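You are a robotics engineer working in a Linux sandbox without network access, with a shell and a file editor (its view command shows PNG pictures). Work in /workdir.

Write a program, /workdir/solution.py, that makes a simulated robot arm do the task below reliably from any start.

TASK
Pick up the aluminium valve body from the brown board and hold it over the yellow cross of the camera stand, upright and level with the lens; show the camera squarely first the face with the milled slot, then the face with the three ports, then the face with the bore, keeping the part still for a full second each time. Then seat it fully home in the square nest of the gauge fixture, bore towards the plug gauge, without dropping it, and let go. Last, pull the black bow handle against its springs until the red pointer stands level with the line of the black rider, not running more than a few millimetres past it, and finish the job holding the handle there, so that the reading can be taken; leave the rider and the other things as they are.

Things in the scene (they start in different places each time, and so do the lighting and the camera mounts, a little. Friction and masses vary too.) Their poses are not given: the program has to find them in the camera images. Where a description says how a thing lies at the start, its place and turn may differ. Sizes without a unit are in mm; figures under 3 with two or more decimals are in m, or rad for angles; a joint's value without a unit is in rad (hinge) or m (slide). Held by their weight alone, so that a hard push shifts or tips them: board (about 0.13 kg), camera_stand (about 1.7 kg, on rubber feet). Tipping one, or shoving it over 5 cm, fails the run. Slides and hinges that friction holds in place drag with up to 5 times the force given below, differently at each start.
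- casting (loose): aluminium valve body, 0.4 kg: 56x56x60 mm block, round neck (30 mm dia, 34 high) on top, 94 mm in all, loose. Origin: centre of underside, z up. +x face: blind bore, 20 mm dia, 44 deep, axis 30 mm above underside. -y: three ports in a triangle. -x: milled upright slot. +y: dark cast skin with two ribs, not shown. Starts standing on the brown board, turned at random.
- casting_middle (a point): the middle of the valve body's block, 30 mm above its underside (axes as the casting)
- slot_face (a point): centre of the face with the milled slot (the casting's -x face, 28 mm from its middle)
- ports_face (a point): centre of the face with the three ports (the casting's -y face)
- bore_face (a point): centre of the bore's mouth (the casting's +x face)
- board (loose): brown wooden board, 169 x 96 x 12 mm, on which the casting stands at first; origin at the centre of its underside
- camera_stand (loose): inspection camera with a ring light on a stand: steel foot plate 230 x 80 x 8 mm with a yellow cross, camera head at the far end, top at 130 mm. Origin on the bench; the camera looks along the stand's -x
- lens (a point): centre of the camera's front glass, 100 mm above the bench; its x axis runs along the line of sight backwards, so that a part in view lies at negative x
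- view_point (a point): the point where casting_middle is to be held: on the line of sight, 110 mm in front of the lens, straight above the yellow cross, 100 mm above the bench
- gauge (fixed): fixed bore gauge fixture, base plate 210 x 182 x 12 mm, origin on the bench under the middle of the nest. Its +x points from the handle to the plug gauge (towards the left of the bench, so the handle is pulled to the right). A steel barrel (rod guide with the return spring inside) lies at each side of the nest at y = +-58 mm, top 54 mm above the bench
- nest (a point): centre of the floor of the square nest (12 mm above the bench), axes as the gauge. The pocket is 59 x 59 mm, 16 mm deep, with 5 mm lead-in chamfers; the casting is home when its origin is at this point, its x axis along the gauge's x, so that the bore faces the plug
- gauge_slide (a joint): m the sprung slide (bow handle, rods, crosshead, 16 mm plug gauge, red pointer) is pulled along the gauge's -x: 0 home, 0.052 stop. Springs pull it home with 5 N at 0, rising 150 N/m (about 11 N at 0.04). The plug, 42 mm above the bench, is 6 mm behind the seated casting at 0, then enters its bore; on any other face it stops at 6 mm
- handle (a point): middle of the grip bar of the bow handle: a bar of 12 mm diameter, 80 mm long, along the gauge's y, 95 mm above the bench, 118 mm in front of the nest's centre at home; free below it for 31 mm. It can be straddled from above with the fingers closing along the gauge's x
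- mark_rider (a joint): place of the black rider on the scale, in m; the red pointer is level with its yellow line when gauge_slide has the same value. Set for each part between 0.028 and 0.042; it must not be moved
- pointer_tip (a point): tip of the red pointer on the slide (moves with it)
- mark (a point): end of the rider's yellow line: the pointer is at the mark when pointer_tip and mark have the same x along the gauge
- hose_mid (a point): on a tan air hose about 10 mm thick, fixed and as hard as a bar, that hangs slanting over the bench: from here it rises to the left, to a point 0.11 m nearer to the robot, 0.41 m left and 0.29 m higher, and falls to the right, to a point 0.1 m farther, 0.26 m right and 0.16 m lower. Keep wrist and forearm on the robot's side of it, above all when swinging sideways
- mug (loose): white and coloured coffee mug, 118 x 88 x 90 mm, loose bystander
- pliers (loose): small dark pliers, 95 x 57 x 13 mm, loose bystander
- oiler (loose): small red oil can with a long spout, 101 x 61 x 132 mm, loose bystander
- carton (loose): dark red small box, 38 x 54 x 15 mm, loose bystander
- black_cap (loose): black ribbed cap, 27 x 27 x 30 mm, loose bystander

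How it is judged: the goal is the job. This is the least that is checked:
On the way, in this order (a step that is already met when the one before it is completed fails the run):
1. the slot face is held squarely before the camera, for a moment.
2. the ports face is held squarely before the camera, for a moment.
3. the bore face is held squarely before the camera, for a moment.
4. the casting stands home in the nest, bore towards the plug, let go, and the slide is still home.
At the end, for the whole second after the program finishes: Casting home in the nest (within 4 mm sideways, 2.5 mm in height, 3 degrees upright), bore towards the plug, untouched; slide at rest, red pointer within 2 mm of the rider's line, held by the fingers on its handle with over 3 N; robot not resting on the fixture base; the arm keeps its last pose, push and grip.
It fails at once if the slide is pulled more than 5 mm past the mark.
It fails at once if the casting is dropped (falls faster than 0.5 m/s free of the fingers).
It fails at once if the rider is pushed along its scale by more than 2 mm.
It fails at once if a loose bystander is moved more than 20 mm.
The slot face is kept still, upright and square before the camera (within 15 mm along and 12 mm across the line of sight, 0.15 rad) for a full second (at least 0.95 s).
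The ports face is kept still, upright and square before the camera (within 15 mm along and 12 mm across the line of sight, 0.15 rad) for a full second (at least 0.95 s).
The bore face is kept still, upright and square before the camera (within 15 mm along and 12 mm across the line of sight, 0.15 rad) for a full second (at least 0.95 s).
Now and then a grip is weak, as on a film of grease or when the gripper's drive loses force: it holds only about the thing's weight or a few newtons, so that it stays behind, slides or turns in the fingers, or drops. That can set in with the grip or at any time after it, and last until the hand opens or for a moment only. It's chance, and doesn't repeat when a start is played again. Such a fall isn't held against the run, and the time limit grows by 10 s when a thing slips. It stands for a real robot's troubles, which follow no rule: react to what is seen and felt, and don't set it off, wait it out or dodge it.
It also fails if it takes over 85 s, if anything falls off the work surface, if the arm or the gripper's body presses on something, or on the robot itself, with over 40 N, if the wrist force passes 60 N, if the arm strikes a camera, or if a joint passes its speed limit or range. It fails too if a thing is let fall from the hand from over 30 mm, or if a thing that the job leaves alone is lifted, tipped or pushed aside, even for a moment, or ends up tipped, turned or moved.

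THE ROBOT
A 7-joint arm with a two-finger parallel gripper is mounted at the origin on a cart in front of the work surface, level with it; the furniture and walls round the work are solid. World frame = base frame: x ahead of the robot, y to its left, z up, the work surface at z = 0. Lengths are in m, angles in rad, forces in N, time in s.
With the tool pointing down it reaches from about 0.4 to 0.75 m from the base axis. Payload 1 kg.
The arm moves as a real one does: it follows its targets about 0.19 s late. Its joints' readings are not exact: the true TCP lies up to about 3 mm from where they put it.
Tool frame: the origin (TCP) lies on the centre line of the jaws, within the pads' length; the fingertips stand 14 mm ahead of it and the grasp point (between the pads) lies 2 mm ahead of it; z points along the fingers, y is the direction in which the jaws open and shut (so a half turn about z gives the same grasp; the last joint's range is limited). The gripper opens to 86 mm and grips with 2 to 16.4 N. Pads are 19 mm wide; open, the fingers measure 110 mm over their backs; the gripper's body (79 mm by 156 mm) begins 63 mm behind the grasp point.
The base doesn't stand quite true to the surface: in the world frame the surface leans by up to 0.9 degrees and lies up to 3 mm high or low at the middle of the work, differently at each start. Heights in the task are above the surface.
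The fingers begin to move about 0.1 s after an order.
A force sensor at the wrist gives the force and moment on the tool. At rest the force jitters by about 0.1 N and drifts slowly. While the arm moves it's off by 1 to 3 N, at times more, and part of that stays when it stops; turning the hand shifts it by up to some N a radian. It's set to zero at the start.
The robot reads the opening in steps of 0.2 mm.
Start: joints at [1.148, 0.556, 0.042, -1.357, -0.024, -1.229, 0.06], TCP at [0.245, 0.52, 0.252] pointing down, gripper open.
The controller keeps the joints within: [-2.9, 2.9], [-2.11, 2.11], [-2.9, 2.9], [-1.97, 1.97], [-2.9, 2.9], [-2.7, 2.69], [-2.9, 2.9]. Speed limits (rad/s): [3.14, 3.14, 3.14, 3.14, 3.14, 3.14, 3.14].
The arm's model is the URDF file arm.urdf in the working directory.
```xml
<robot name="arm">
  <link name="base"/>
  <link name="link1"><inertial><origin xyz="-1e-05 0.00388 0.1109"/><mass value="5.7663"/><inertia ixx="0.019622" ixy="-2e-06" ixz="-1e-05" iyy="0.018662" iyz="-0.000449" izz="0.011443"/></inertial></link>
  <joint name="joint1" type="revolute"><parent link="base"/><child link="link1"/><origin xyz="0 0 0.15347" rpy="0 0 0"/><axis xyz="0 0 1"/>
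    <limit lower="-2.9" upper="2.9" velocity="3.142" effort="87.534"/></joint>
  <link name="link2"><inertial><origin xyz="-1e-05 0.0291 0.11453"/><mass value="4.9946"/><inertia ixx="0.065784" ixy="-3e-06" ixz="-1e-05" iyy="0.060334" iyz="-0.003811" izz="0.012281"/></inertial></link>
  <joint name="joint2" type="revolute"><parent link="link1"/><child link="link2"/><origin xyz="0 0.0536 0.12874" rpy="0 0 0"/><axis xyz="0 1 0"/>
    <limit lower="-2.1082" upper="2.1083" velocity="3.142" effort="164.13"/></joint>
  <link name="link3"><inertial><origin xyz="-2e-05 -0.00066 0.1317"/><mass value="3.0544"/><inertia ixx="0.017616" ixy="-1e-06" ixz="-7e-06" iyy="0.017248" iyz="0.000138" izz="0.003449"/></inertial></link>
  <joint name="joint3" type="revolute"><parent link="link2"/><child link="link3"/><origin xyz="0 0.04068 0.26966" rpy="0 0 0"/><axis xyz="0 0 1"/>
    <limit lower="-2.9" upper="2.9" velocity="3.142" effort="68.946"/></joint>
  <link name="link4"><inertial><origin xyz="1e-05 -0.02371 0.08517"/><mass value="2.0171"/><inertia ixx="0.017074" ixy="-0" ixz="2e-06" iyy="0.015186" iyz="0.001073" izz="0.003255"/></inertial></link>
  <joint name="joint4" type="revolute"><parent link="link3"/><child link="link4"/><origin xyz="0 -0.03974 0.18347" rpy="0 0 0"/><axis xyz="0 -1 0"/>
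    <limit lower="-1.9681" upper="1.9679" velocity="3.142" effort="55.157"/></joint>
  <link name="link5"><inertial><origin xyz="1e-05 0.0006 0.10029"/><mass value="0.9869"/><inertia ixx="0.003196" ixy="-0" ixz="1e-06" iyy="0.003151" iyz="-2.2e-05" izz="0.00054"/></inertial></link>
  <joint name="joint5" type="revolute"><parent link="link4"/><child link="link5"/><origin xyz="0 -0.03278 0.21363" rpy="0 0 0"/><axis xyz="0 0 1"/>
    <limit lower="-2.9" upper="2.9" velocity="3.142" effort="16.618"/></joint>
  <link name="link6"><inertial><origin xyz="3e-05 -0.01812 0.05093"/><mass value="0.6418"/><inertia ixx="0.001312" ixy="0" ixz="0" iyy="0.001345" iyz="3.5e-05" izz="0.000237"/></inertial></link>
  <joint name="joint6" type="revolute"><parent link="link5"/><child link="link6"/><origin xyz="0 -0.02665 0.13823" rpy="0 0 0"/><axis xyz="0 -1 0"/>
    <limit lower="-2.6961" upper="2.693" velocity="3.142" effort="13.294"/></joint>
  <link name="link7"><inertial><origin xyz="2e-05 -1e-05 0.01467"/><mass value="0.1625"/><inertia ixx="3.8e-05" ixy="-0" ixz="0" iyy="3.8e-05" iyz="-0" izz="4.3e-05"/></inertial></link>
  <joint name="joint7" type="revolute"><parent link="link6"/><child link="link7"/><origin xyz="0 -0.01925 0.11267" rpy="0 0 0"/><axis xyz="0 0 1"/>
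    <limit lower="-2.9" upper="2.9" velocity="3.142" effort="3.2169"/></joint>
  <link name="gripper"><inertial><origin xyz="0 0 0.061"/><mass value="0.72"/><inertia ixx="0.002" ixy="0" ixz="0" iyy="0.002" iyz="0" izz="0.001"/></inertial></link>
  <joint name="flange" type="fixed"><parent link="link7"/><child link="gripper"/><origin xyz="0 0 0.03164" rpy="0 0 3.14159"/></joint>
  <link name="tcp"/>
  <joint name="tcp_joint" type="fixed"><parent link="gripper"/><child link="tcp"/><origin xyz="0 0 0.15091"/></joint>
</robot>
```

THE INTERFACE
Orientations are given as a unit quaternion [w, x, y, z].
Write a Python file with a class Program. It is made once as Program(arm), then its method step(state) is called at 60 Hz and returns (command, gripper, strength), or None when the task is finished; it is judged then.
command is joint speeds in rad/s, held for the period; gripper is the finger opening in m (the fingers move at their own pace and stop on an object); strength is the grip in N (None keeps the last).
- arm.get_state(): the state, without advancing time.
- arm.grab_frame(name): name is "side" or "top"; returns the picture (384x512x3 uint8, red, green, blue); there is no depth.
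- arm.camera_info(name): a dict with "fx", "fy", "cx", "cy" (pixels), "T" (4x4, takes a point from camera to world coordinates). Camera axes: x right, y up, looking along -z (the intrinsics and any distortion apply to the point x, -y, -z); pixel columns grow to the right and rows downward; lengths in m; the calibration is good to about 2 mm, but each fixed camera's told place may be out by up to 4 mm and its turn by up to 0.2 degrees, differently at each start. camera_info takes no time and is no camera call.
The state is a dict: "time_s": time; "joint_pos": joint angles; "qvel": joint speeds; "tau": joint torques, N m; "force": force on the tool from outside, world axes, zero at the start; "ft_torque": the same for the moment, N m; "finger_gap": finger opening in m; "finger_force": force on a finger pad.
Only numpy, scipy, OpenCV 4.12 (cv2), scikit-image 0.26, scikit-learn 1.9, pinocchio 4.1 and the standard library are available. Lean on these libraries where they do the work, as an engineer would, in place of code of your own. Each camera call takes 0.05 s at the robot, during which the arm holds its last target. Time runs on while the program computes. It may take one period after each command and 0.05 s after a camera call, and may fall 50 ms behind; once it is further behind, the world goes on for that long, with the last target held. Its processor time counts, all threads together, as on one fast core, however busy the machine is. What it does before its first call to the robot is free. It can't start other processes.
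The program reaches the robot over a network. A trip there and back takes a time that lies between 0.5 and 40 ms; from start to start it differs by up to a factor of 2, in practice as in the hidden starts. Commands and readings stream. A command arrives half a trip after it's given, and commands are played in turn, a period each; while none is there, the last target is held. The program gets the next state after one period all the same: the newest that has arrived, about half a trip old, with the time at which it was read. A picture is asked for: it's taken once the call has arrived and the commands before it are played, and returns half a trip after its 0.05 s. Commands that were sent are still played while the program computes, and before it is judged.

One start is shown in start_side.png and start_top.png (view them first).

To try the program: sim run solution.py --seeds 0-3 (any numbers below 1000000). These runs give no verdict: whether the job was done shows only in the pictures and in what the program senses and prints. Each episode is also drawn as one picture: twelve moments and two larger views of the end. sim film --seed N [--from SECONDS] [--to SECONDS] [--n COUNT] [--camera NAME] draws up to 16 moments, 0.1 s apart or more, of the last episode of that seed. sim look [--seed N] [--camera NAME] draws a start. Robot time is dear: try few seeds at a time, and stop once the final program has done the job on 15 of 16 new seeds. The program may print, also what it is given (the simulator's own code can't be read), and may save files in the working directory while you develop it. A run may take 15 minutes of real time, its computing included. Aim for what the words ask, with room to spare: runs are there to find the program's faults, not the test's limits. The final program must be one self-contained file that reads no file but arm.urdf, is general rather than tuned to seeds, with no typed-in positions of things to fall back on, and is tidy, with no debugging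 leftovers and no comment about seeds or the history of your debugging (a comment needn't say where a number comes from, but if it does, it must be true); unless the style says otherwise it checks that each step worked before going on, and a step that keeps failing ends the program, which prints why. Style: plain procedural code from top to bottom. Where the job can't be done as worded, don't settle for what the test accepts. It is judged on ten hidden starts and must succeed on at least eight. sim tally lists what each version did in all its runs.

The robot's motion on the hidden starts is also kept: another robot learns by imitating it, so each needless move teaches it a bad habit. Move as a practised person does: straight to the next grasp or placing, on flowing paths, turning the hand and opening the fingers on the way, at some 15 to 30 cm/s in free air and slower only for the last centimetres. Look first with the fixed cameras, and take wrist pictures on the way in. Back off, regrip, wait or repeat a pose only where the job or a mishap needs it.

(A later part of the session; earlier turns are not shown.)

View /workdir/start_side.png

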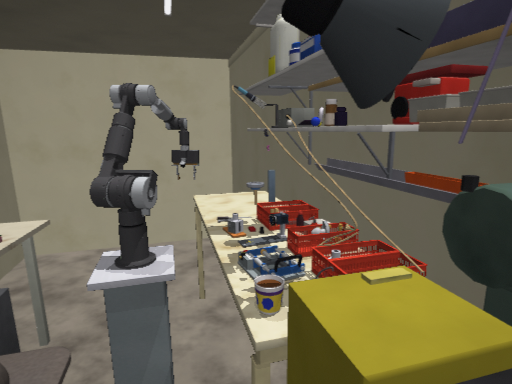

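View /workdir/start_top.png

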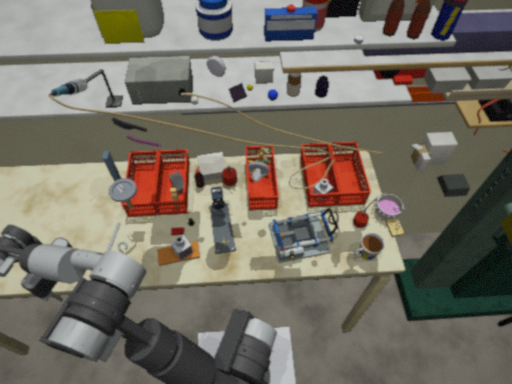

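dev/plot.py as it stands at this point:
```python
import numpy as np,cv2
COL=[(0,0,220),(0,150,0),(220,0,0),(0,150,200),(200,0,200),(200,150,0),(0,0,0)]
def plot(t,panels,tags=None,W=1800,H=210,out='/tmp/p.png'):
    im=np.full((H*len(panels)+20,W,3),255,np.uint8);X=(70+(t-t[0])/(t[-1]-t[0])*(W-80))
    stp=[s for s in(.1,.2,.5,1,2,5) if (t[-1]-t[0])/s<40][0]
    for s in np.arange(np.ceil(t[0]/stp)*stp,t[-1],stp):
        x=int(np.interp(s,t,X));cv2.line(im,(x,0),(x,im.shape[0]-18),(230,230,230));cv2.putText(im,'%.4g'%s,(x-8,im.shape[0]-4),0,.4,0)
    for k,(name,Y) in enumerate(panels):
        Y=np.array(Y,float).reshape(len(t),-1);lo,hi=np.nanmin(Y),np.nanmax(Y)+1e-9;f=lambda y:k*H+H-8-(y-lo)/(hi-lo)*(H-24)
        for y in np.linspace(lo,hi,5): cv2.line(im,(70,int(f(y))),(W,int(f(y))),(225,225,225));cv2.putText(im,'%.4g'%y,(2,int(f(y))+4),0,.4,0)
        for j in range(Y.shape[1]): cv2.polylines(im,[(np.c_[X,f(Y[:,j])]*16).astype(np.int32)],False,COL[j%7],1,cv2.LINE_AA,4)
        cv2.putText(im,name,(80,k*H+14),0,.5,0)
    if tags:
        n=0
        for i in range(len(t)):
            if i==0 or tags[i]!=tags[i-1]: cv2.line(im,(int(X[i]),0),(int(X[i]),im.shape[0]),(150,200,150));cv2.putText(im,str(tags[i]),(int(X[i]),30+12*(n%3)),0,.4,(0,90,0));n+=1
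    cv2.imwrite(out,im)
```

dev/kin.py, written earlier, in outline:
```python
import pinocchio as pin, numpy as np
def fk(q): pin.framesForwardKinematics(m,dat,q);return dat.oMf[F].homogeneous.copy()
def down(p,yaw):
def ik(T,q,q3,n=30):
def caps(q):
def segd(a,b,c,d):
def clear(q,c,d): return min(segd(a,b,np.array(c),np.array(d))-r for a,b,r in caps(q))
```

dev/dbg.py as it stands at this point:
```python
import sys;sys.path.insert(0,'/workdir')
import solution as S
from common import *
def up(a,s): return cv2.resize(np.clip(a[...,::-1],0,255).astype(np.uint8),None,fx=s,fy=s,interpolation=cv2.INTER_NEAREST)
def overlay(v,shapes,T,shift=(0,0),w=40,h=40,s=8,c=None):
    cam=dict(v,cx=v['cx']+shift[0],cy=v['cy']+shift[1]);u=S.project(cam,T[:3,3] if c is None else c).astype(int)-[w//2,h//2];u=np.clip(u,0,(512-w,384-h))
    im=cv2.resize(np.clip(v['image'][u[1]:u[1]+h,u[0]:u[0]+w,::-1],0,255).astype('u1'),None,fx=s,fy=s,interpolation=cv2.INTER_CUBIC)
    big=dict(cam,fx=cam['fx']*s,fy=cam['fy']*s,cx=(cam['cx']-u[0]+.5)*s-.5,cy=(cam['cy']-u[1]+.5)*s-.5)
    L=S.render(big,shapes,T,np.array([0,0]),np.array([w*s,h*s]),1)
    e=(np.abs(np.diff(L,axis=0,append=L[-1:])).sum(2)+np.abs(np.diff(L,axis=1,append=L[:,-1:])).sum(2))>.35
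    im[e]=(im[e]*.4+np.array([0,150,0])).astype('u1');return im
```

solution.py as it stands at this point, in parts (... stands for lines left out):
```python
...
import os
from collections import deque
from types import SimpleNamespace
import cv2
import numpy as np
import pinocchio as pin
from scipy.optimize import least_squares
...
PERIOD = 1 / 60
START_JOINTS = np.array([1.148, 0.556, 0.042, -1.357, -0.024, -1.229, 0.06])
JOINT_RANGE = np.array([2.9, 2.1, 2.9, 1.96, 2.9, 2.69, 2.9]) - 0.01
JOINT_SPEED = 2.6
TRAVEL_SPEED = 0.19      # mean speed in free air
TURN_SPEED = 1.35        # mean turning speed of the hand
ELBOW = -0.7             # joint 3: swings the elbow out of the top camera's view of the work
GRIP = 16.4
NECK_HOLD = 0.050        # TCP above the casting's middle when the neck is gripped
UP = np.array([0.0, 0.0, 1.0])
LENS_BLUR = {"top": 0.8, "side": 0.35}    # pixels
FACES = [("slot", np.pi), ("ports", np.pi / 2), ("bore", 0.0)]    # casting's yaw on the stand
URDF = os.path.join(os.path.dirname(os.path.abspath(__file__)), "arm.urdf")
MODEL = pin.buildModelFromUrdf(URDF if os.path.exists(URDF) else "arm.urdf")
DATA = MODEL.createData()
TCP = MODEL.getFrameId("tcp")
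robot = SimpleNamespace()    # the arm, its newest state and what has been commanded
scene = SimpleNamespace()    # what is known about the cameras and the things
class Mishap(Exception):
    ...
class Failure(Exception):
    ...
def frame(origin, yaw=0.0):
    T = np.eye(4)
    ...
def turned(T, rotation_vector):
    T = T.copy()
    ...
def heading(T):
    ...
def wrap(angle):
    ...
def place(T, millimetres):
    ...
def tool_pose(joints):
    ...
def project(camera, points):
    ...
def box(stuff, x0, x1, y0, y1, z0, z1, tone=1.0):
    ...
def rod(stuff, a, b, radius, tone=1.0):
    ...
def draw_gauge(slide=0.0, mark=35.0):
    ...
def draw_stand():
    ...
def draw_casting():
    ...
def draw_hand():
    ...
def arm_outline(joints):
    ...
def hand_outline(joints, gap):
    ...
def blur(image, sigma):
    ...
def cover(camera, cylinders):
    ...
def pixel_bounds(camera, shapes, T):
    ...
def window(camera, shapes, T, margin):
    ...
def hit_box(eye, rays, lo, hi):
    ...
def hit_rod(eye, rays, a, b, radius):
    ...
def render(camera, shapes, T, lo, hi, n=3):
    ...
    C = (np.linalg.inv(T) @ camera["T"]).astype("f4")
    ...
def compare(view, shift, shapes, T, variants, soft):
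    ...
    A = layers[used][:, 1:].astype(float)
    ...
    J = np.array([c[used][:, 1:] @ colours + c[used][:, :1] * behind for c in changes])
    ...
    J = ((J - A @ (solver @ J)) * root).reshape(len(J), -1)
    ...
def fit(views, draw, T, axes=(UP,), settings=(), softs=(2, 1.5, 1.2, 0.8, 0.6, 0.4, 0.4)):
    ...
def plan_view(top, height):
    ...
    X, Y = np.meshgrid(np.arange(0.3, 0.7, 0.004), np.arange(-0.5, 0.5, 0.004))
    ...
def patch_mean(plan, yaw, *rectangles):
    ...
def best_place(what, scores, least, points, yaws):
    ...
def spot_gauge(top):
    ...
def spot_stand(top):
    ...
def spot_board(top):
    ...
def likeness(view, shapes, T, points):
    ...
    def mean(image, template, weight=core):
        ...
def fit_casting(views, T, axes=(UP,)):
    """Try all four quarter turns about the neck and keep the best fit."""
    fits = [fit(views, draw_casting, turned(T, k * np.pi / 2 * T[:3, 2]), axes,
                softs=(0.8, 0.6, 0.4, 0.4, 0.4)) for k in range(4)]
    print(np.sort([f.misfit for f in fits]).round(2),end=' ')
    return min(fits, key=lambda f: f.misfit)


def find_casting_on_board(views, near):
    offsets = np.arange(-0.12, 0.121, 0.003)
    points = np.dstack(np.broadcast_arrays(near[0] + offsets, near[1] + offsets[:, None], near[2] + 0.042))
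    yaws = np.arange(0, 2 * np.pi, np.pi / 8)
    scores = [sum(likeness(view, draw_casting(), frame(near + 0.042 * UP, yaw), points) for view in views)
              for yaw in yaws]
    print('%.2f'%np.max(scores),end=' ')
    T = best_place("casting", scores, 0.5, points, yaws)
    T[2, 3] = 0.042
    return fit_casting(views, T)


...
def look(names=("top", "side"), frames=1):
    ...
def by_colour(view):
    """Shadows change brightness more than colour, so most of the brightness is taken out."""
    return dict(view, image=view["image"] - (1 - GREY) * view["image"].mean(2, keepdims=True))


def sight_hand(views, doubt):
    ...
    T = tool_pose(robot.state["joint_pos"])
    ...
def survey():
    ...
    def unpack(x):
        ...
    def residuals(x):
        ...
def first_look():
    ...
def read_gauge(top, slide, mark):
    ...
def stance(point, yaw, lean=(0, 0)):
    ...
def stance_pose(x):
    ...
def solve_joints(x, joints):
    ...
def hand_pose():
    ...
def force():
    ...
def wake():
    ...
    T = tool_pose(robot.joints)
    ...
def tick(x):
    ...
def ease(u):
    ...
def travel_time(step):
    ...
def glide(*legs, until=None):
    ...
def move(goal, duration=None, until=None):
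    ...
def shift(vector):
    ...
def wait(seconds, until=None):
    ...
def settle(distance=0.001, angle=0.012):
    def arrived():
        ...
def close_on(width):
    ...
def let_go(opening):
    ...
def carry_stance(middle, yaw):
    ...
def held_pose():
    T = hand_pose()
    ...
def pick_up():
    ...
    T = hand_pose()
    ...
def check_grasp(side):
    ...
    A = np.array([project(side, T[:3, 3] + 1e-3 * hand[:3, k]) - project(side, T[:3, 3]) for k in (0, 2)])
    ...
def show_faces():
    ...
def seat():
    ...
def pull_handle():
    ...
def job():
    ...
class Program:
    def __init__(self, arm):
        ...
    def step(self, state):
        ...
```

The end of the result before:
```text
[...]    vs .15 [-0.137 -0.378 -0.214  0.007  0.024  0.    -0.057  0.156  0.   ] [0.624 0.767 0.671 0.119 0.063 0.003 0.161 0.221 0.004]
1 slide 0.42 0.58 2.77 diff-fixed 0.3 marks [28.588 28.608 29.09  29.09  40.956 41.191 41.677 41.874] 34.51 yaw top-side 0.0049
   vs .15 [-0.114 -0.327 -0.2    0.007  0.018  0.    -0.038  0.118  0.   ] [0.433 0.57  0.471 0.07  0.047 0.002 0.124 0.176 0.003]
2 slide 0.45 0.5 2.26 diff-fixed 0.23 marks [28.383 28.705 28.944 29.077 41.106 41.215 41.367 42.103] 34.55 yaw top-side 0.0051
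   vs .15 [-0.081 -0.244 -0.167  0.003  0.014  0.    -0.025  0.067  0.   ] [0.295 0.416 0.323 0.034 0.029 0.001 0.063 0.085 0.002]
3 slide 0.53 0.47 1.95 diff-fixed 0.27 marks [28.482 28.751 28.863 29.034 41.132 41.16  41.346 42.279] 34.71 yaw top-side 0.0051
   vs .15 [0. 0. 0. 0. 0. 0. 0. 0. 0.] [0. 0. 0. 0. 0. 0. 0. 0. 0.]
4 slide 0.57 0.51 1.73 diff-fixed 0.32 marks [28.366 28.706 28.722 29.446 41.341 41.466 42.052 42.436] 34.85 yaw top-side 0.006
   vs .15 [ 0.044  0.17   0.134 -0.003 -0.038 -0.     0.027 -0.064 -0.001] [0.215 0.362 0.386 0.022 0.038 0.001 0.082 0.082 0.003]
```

```bash
cd /workdir && python3 - <<'E'
s=open('solution.py').read()
s=s.replace("    print(np.sort([f.misfit for f in fits]).round(2),end=' ')\n","").replace("    print('%.2f'%np.max(scores),end=' ')\n","").replace("GREY=0.3\n","").replace("(1 - GREY)","0.78")
open('solution.py','w').write(s)
E
cat > dev/wrap.py <<'E'
import sys,time,pickle,os,copy;sys.path.insert(0,'/workdir')
import numpy as np
import solution as S
np.set_printoptions(precision=4,suppress=True,linewidth=200)
class Arm:
    def __init__(s,arm): s.arm=arm;s.pics=[];s.info={};s.tag=''
    def camera_info(s,n): s.info[n]=s.arm.camera_info(n);return s.info[n]
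    def get_state(s): return s.arm.get_state()
    def grab_frame(s,n): f=s.arm.grab_frame(n);s.pics.append((n,S.robot.state,f,s.tag));return f
def where(g):
    o=[]
    while g is not None and hasattr(g,'gi_code'): o.append(g.gi_code.co_name);g=g.gi_yieldfrom
    return '/'.join(x for x in o[1:] if x not in('tick',))
class Program:
    def __init__(s,arm): s.arm=Arm(arm);s.p=S.Program(s.arm);s.log=[];s.saved=0;s.id=None
    def save(s):
        pickle.dump(dict(log=s.log,pics=s.arm.pics,info=s.arm.info,scene=dict(vars(S.scene))),open('/workdir/logs/r_%s.pkl'%s.id,'wb'))
    def fault(s,st,r,tag): return r
    def step(s,st):
        if s.id is None: s.id=str(time.time_ns()//1000)[-10:];print('log',s.id)
        try: r=s.p.step(st)
        except Exception: s.save();raise
        if r is None: s.save();return None
        s.arm.tag=tag=where(s.p.commands);r=s.fault(st,r,tag)
        s.log.append(dict(st,tag=tag,x=S.robot.stance.copy(),exp=S.robot.expected.copy(),trim=S.robot.trim.copy(),open=r[1]))
        return r
E
cat > dev/pl.py <<'E'
import sys,pickle;from plot import *;from kin import fk
R=pickle.load(open(f'/workdir/logs/r_{sys.argv[1]}.pkl','rb'));L=R['log']
if len(sys.argv)>2: L=[l for l in L if float(sys.argv[2])<=l['time_s']<=float(sys.argv[3])]
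A=lambda k:np.array([l[k] for l in L]);t=A('time_s')
P=np.array([fk(q)[:3,3] for q in A('joint_pos')]);X=np.array([fk(q)[:3,3] for q in A('exp')])
V=np.linalg.norm(np.gradient(P,axis=0),axis=1)*60
plot(t,[('tcp-expected mm',np.clip(1e3*(P-X),-8,8)),('trim',A('trim')),('force',A('force')),('torque',A('ft_torque')),('gap,ff',np.c_[A('finger_gap')*1e3,A('finger_force')]),('z mm',P[:,2]*1e3),('speed',np.clip(V,0,.5))],[x.split('/')[0][:4]+'.'+x.split('/')[-1][:6] for x in A('tag')])
E
time sim run dev/wrap.py --seeds 0-3
```

```text
seed 0: ran (23.62 s, 0.9 s of it while the program computed)
  peaks (forces smoothed over 0.04 s; joint_speed as a share of its limit): {'wrist_N': 14.65, 'joint_speed': 0.81}
  printed:
    log 1415404655
    slot [-0.0005  0.     -0.0002] -0.0694543139522894 5.225224079493967
    ports [-0.0025  0.     -0.0015] -0.006490153824807887 5.242498456131577
    bore [-0.      0.     -0.0007] -0.018406225473751814 5.169023611882003
    seat [ 0.0015  0.0002 -0.0013] [ 3.1712 -0.0561  5.6648]
    handle [-0.0008  0.0008 -0.0016] [ 1.2678 -0.3633  0.7214]
    mark 0.040226337726450345 left 0.0013664248666789476 pulled 0.03967701211636861 [ 1.2289 10.7789  8.0228]
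seed 1: ran (23.23 s, 0.9 s of it while the program computed)
  peaks (forces smoothed over 0.04 s; joint_speed as a share of its limit): {'wrist_N': 11.06, 'joint_speed': 0.74}
  printed:
    log 1415406140
    slot [0.0012 0.     0.0007] -0.05117053354651446 5.310461766376278
    ports [-0.0004  0.      0.0013] -0.008047674556806328 5.560931155354733
    bore [ 0.0003  0.     -0.0003] -0.018510775774989607 5.406811531898009
    seat [-0.0005 -0.0008  0.0006] [0.6701 1.6663 8.1941]
    handle [-0.0006 -0.0003 -0.0013] [ 0.2791 -0.7446 -1.2058]
    mark 0.02951753014549524 left 0.0007834647485822081 pulled 0.029252539742748072 [-1.1253  9.7752  5.213 ]
seed 2: ran (24.15 s, 0.9 s of it while the program computed)
  peaks (forces smoothed over 0.04 s; joint_speed as a share of its limit): {'wrist_N': 13.27, 'joint_speed': 0.82}
  printed:
    log 1415437904
    slot [-0.0036  0.     -0.0027] -0.0317989644524439 5.438670016686662
    ports [-0.0007  0.      0.0001] -0.03314180052874782 5.554649823061539
    bore [0.0021 0.     0.0005] -0.0360591513697317 5.377380518160822
    seat [0.001  0.0014 0.0003] [-0.8405 -1.7403  5.3042]
    handle [-0.0012 -0.0002 -0.0005] [-0.5903  0.2991  0.6045]
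    mark 0.04120171059694357 left 0.001167453206095125 pulled 0.04046438506097846 [-0.5949 11.2157  6.3538]
seed 3: ran (24.74 s, 1.04 s of it while the program computed)
  peaks (forces smoothed over 0.04 s; joint_speed as a share of its limit): {'wrist_N': 12.77, 'joint_speed': 0.74}
  printed:
    log 1415404910
    slot [0.0003 0.     0.0026] -0.04141564236280182 4.892692176096773
    ports [-0.0009  0.      0.0008] -0.031266392259662545 5.144234559508667
    bore [ 0.0007  0.     -0.0009] -0.013325571019529026 4.864515719314397
    seat [ 0.0006  0.0008 -0.0001] [0.1954 0.7011 5.7185]
    handle [-0.0012 -0.0005 -0.0007] [ 0.1018 -0.5071 -0.306 ]
    mark 0.032273682401754746 left 0.0005152780533370098 pulled 0.03190273122029051 [-2.7673  9.8029  7.4846]
seed 0 drawn, picture: /workdir/pics/film_69_0.png
seed 1 drawn, picture: /workdir/pics/film_69_1.png
seed 2 drawn, picture: /workdir/pics/film_69_2.png
seed 3 drawn, picture: /workdir/pics/film_69_3.png
4 run

real	0m50.241s
user	0m0.035s
sys	0m0.004s
```

```bash
cd /workdir && python3 dev/pl.py 1415404655; cat > dev/d3.py <<'E'
from dbg import *
import glob
def views_at(R,k):
    n,st,f,tag=R['pics'][k];cam=R['scene']['cameras'][n];arm=S.cover(cam,S.arm_outline(st['joint_pos']))
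    return dict(cam,name=n,image=f.astype('f4'),behind_arm=arm,hidden=arm|S.cover(cam,S.hand_outline(st['joint_pos'],st['finger_gap']))),st
if __name__=='__main__':
  o=[]
  for fn in sorted(glob.glob('logs/r_*'))[:4]:
    R=pickle.load(open(fn,'rb'));vars(S.scene).update(R['scene']);print(fn)
    for n,p,px,db in S.scene.hand_sightings: print('  ',n,(px-S.project(S.scene.told[n],p)).round(2),(px-S.project(S.scene.cameras[n],p)).round(2))
    for k in range(4,10):
        v,st=views_at(R,k);S.robot.state=st;T=S.held_pose();f=S.fit([v],S.draw_casting,T,softs=(1.2,.8,.6,.4,.4))
        o.append(overlay(v,S.draw_casting(),f.T,f.shifts[0],40,40,8));print(v['name'],round(S.wrap(S.heading(f.T)-S.heading(T)),3),f.shifts.round(2))
  cv2.imwrite('/tmp/g.png',grid(o,6))
E
python3 dev/d3.py
```

View /tmp/p.png

View /tmp/g.png

```text
logs/r_1415404655.pkl
   top [ 0.33 -2.55] [-0.14 -0.91]
   side [ 0.48 -0.11] [0.32 0.21]
   top [ 0.68 -1.67] [ 0.28 -0.62]
   side [ 0.27 -0.09] [0.17 0.17]
   top [ 0.19 -1.44] [-0.2  -0.39]
   side [ 0.23 -0.01] [0.14 0.24]
   top [ 0.82 -1.67] [ 0.43 -0.62]
   side [0.26 0.24] [0.17 0.49]
top 0.017 [[0.45 0.09]]
side -0.04 [[-0.06  0.03]]
top 0.132 [[-0.3   0.22]]
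side 0.002 [[-0.22 -0.09]]
top 0.021 [[ 0.38 -0.21]]
side -0.015 [[ 0.03 -0.05]]
logs/r_1415404910.pkl
   top [ 0.68 -0.8 ] [-0.31 -0.18]
   side [0.68 1.04] [0.08 0.21]
   top [ 0.97 -0.43] [ 0.08 -0.04]
   side [0.28 0.65] [-0.34 -0.2 ]
   top [ 0.92 -0.68] [ 0.02 -0.28]
   side [0.5  1.02] [-0.12  0.18]
   top [ 1.06 -0.37] [0.17 0.03]
   side [0.78 0.88] [0.16 0.04]
top -0.008 [[1.78 0.3 ]]
side -0.021 [[-0.15  0.1 ]]
top -0.03 [[2.13 0.51]]
side -0.017 [[-0.21  0.17]]
top -0.177 [[1.91 0.07]]
side -0.011 [[ 0.07 -0.05]]
logs/r_1415406140.pkl
   top [-1.36 -0.08] [-0.09 -0.63]
   side [1.04 0.59] [0.05 0.28]
   top [-0.53  0.71] [0.28 0.02]
   side [0.9  0.11] [-0.18 -0.14]
   top [-0.94  0.46] [-0.13 -0.23]
   side [1.02 0.33] [-0.06  0.08]
   top [-0.47  0.75] [0.34 0.05]
   side [1.06 0.48] [-0.02  0.24]
top -0.208 [[ 1.11 -1.24]]
side -0.039 [[-0.16 -0.13]]
top 0.004 [[ 0.65 -0.44]]
side 0.002 [[-0.07  0.01]]
top 0.017 [[ 1.05 -0.03]]
side -0.012 [[ 0.03 -0.03]]
logs/r_1415437904.pkl
   top [ 0.01 -2.01] [-0.21 -0.43]
   side [-0.31 -0.53] [-0.02  0.53]
   top [ 0.14 -1.49] [-0.08 -0.3 ]
   side [-0.53 -1.04] [-0.21 -0.02]
   top [ 0.05 -1.49] [-0.17 -0.3 ]
   side [-0.66 -0.83] [-0.33  0.18]
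   top [ 0.3  -1.24] [ 0.09 -0.05]
   side [-0.34 -0.94] [-0.02  0.08]
top 0.001 [[ 0.71 -0.02]]
side -0.028 [[0.01 0.09]]
top 0.076 [[0.13 0.36]]
side 0.001 [[-0.25 -0.04]]
top 0.028 [[-0.11 -0.2 ]]
side -0.025 [[0.24 0.06]]
```

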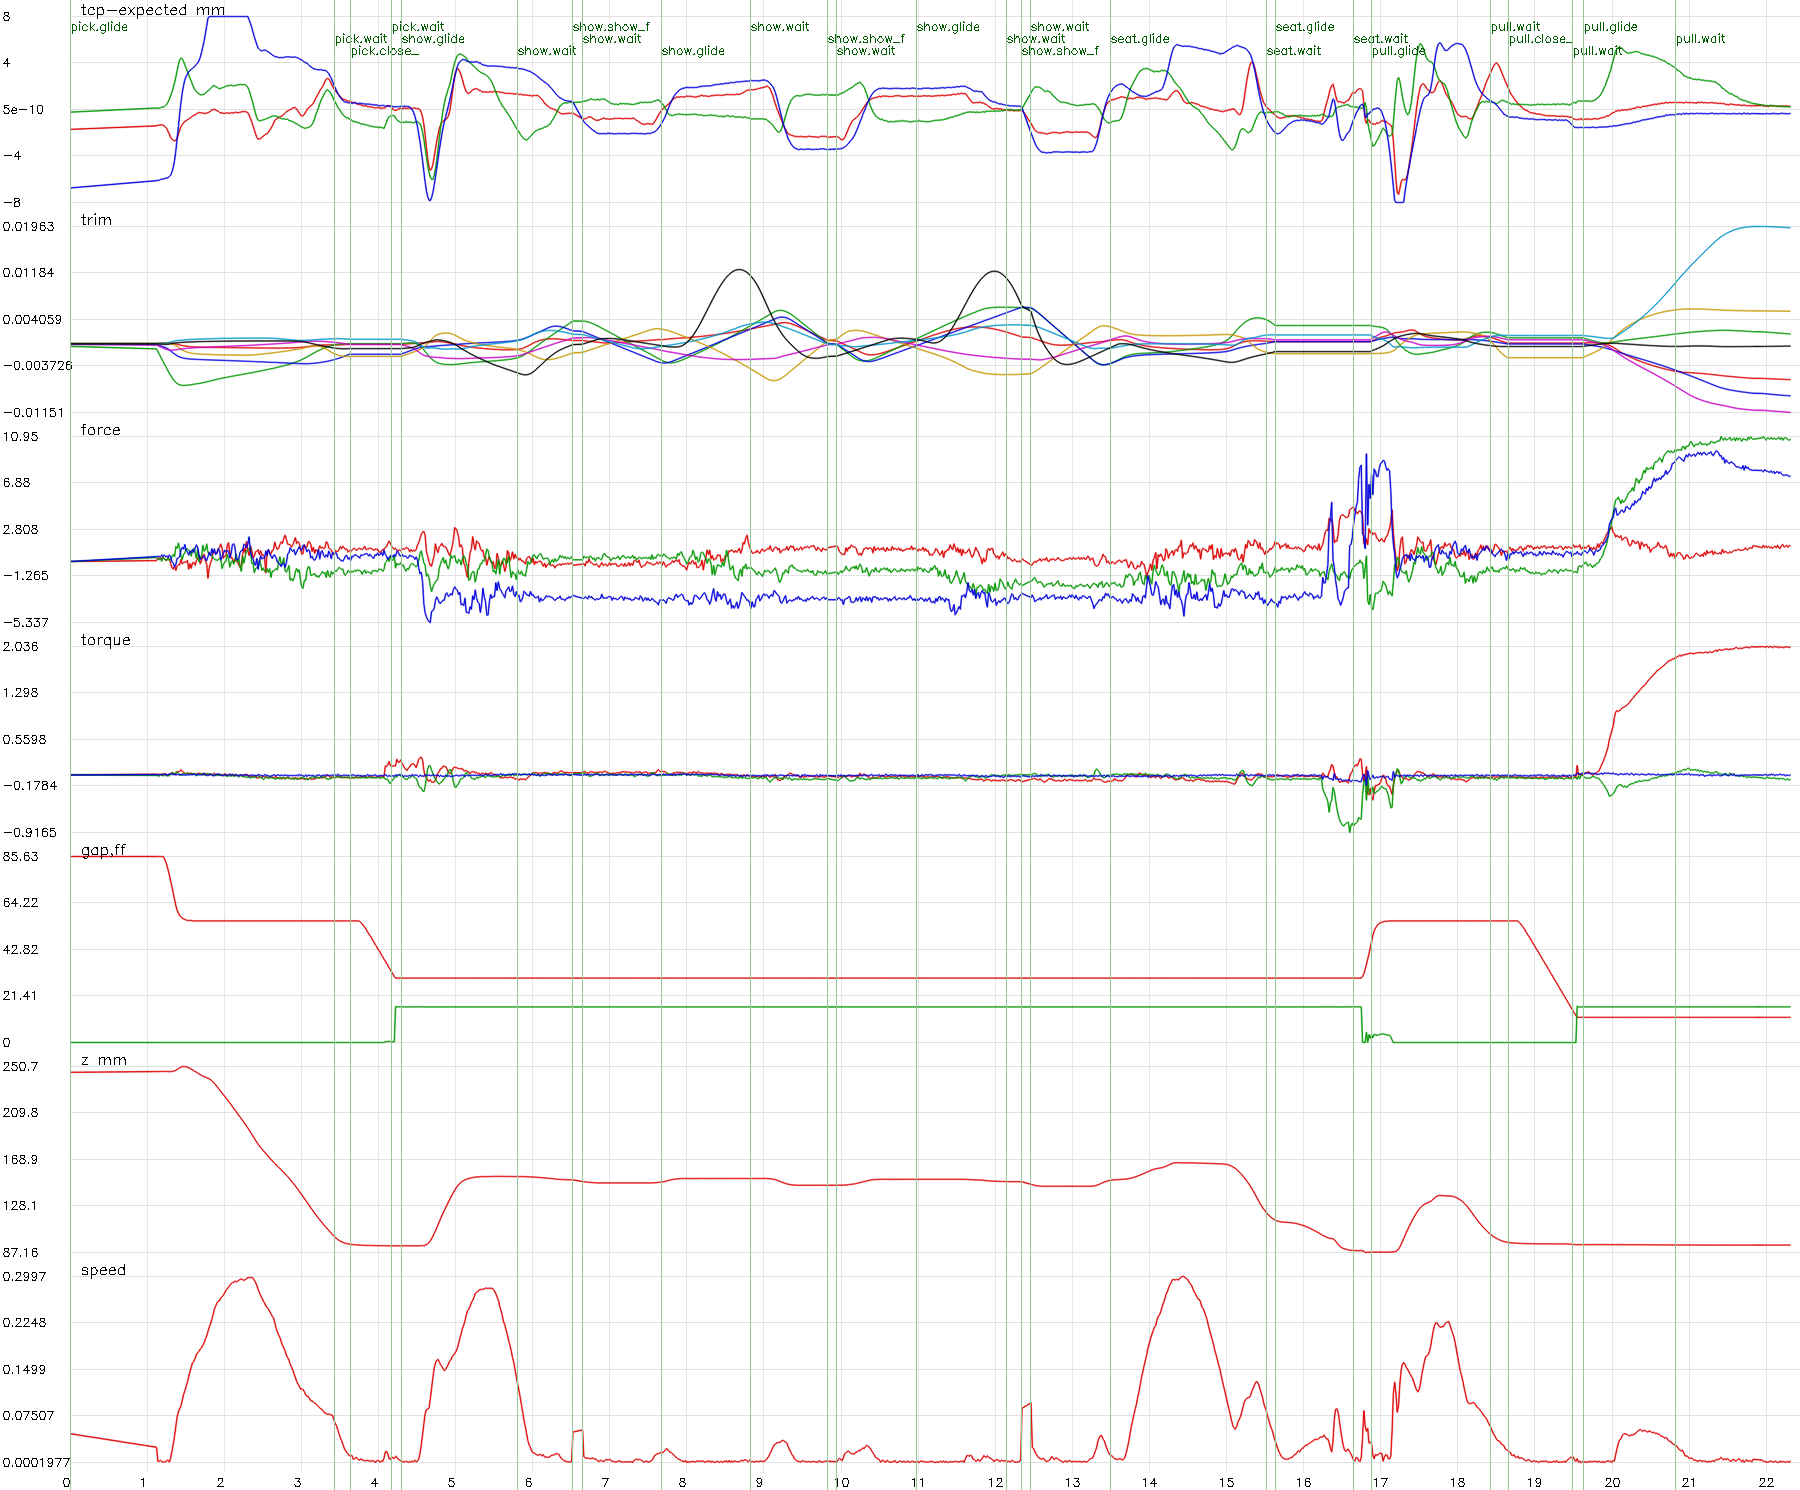

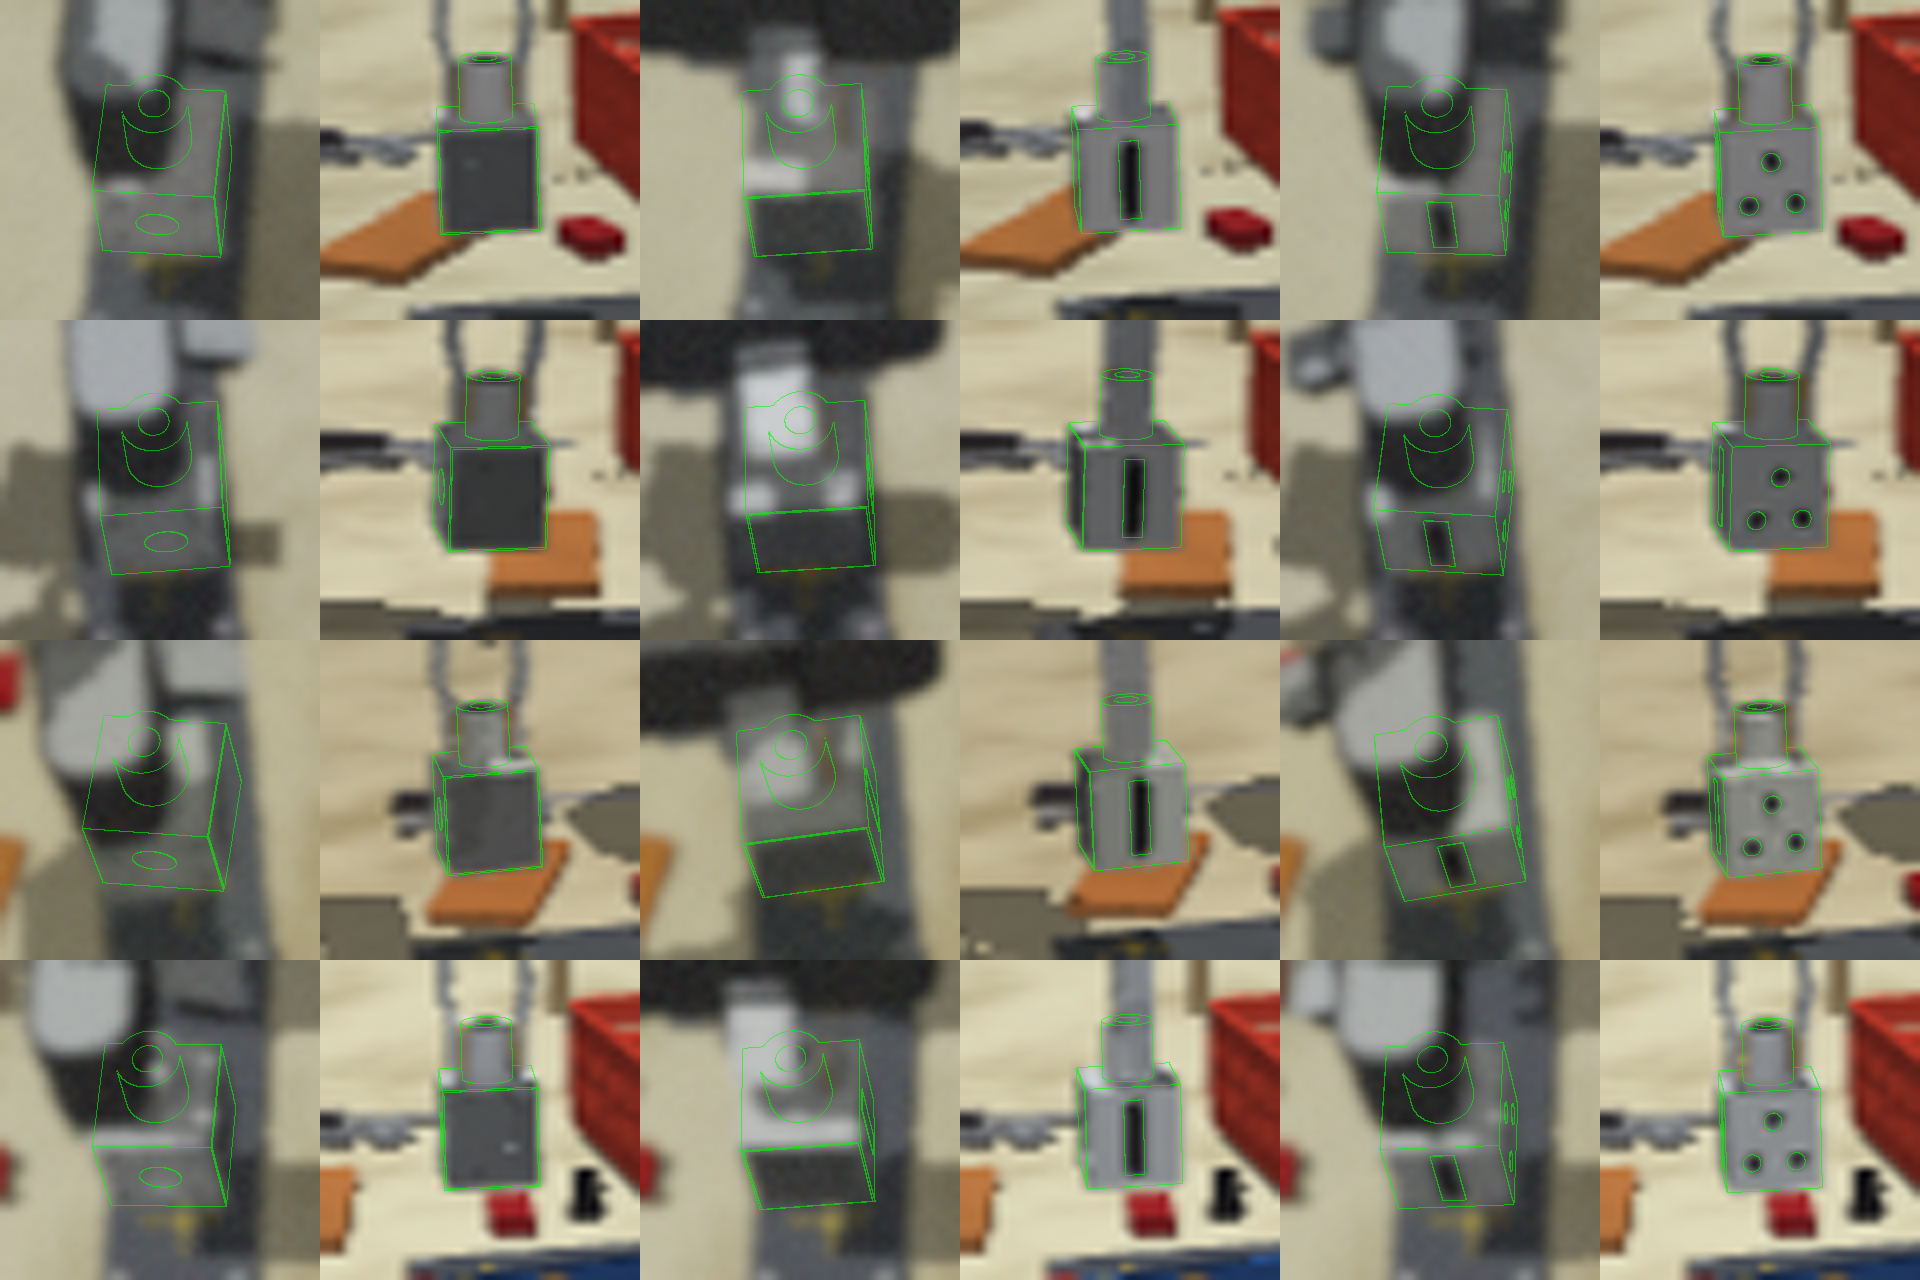

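```bash
cd /workdir && cat > dev/stiff.py <<'E'
from dbg import *
import glob,pinocchio as pin
np.set_printoptions(precision=4,suppress=True,linewidth=200)
for fn in sorted(glob.glob('logs/r_*'))[:4]:
    L=[l for l in pickle.load(open(fn,'rb'))['log'] if l['tag'].startswith('pull')]
    k=[i for i,l in enumerate(L) if 'close_on' in l['tag']][-1];a=L[k-3:k];b=L[-8:]
    m=lambda X,key:np.mean([l[key] for l in X],0)
    q=m(b,'joint_pos');J=pin.computeFrameJacobian(S.MODEL,S.DATA,q,S.TCP,pin.LOCAL_WORLD_ALIGNED)
    F=m(b,'force')-m(a,'force');tau=-J[:3].T@F;d=m(b,'trim')+m(b,'exp')-q
    g=lambda X:pin.computeGeneralizedGravity(S.MODEL,S.DATA,m(X,'joint_pos')).copy()
    print('tau ',tau,'\ndtau',m(b,'tau')-g(b)-m(a,'tau')+g(a),'\ndefl',d,'\nK',(tau/d).round(0),'\nK2',((m(b,'tau')-g(b))/d).round(0))
    L=pickle.load(open(fn,'rb'))['log'];L=[l for l in L if 'show_faces/wait' in l['tag']]
    D=np.array([l['trim']+l['exp']-l['joint_pos'] for l in L]);T=np.array([l['tau']-pin.computeGeneralizedGravity(S.MODEL,S.DATA,l['joint_pos']) for l in L]);print('slope',np.round([np.polyfit(D[:,j],T[:,j],1)[0] for j in range(7)]),D.std(0))
E
python3 dev/stiff.py
```

```text
tau  [-5.2971  3.2714 -2.3889  0.4774 -1.3382  2.8896 -0.    ] 
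dtau [-5.6404  2.8229 -8.0325  6.1672 -3.458   3.0669  0.0297] 
defl [-0.0062  0.0013 -0.0091  0.0054 -0.0119  0.0191 -0.0003] 
K [ 857. 2594.  263.   88.  113.  151.    0.] 
K2 [ 1578. 10798.   749.   567.   207.   196.   663.]
slope [  67. 1374.  596.  361.  153.  101.    5.] [0.0014 0.0029 0.0023 0.0022 0.0014 0.001  0.0037]
tau  [-3.9254  3.2577 -1.0195  1.1985 -0.611   3.0391  0.    ] 
dtau [-4.5291  3.1659  3.1639  7.5223 -2.5967  3.1913 -0.0532] 
defl [-0.0041  0.001   0.002   0.0066 -0.0071  0.0197 -0.0012] 
K [ 958. 3157. -508.  181.   86.  154.   -0.] 
K2 [ 2120. 13379.   -63.   655.   226.   190.   222.]
slope [ 159. 2027.  474.   61.   14.  -17.   28.] [0.0016 0.0029 0.0025 0.0021 0.0013 0.001  0.0022]
tau  [-4.7601  2.9944 -1.9266  0.7762 -1.0814  2.878  -0.    ] 
dtau [-5.2729  2.8823 -2.5173  6.3263 -3.287   2.9801 -0.0602] 
defl [-0.0044  0.0013 -0.0027  0.0046 -0.0089  0.0192 -0.001 ] 
K [1074. 2388.  716.  169.  121.  150.    0.] 
K2 [ 1912. 10745.  2497.   734.   254.   173.   278.]
slope [1294.  913. 1043.  247.   49.  325.    0.] [0.002  0.0027 0.0026 0.0022 0.0013 0.0011 0.0042]
tau  [-5.4937  3.018  -2.9845  0.0086 -1.6154  2.5676 -0.    ] 
dtau [-5.9387  1.5856 -0.8167  6.157  -3.6967  2.798  -0.0236] 
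defl [-0.0067  0.0007 -0.0038  0.0061 -0.0134  0.0168 -0.0011] 
K [ 816. 4496.  793.    1.  120.  152.    0.] 
K2 [ 1501. 18561.  1282.   503.   207.   213.   225.]
slope [1031.  431.  551.   79.  282.   93.  -12.] [0.0023 0.0026 0.0027 0.0022 0.0015 0.001  0.0038]
```

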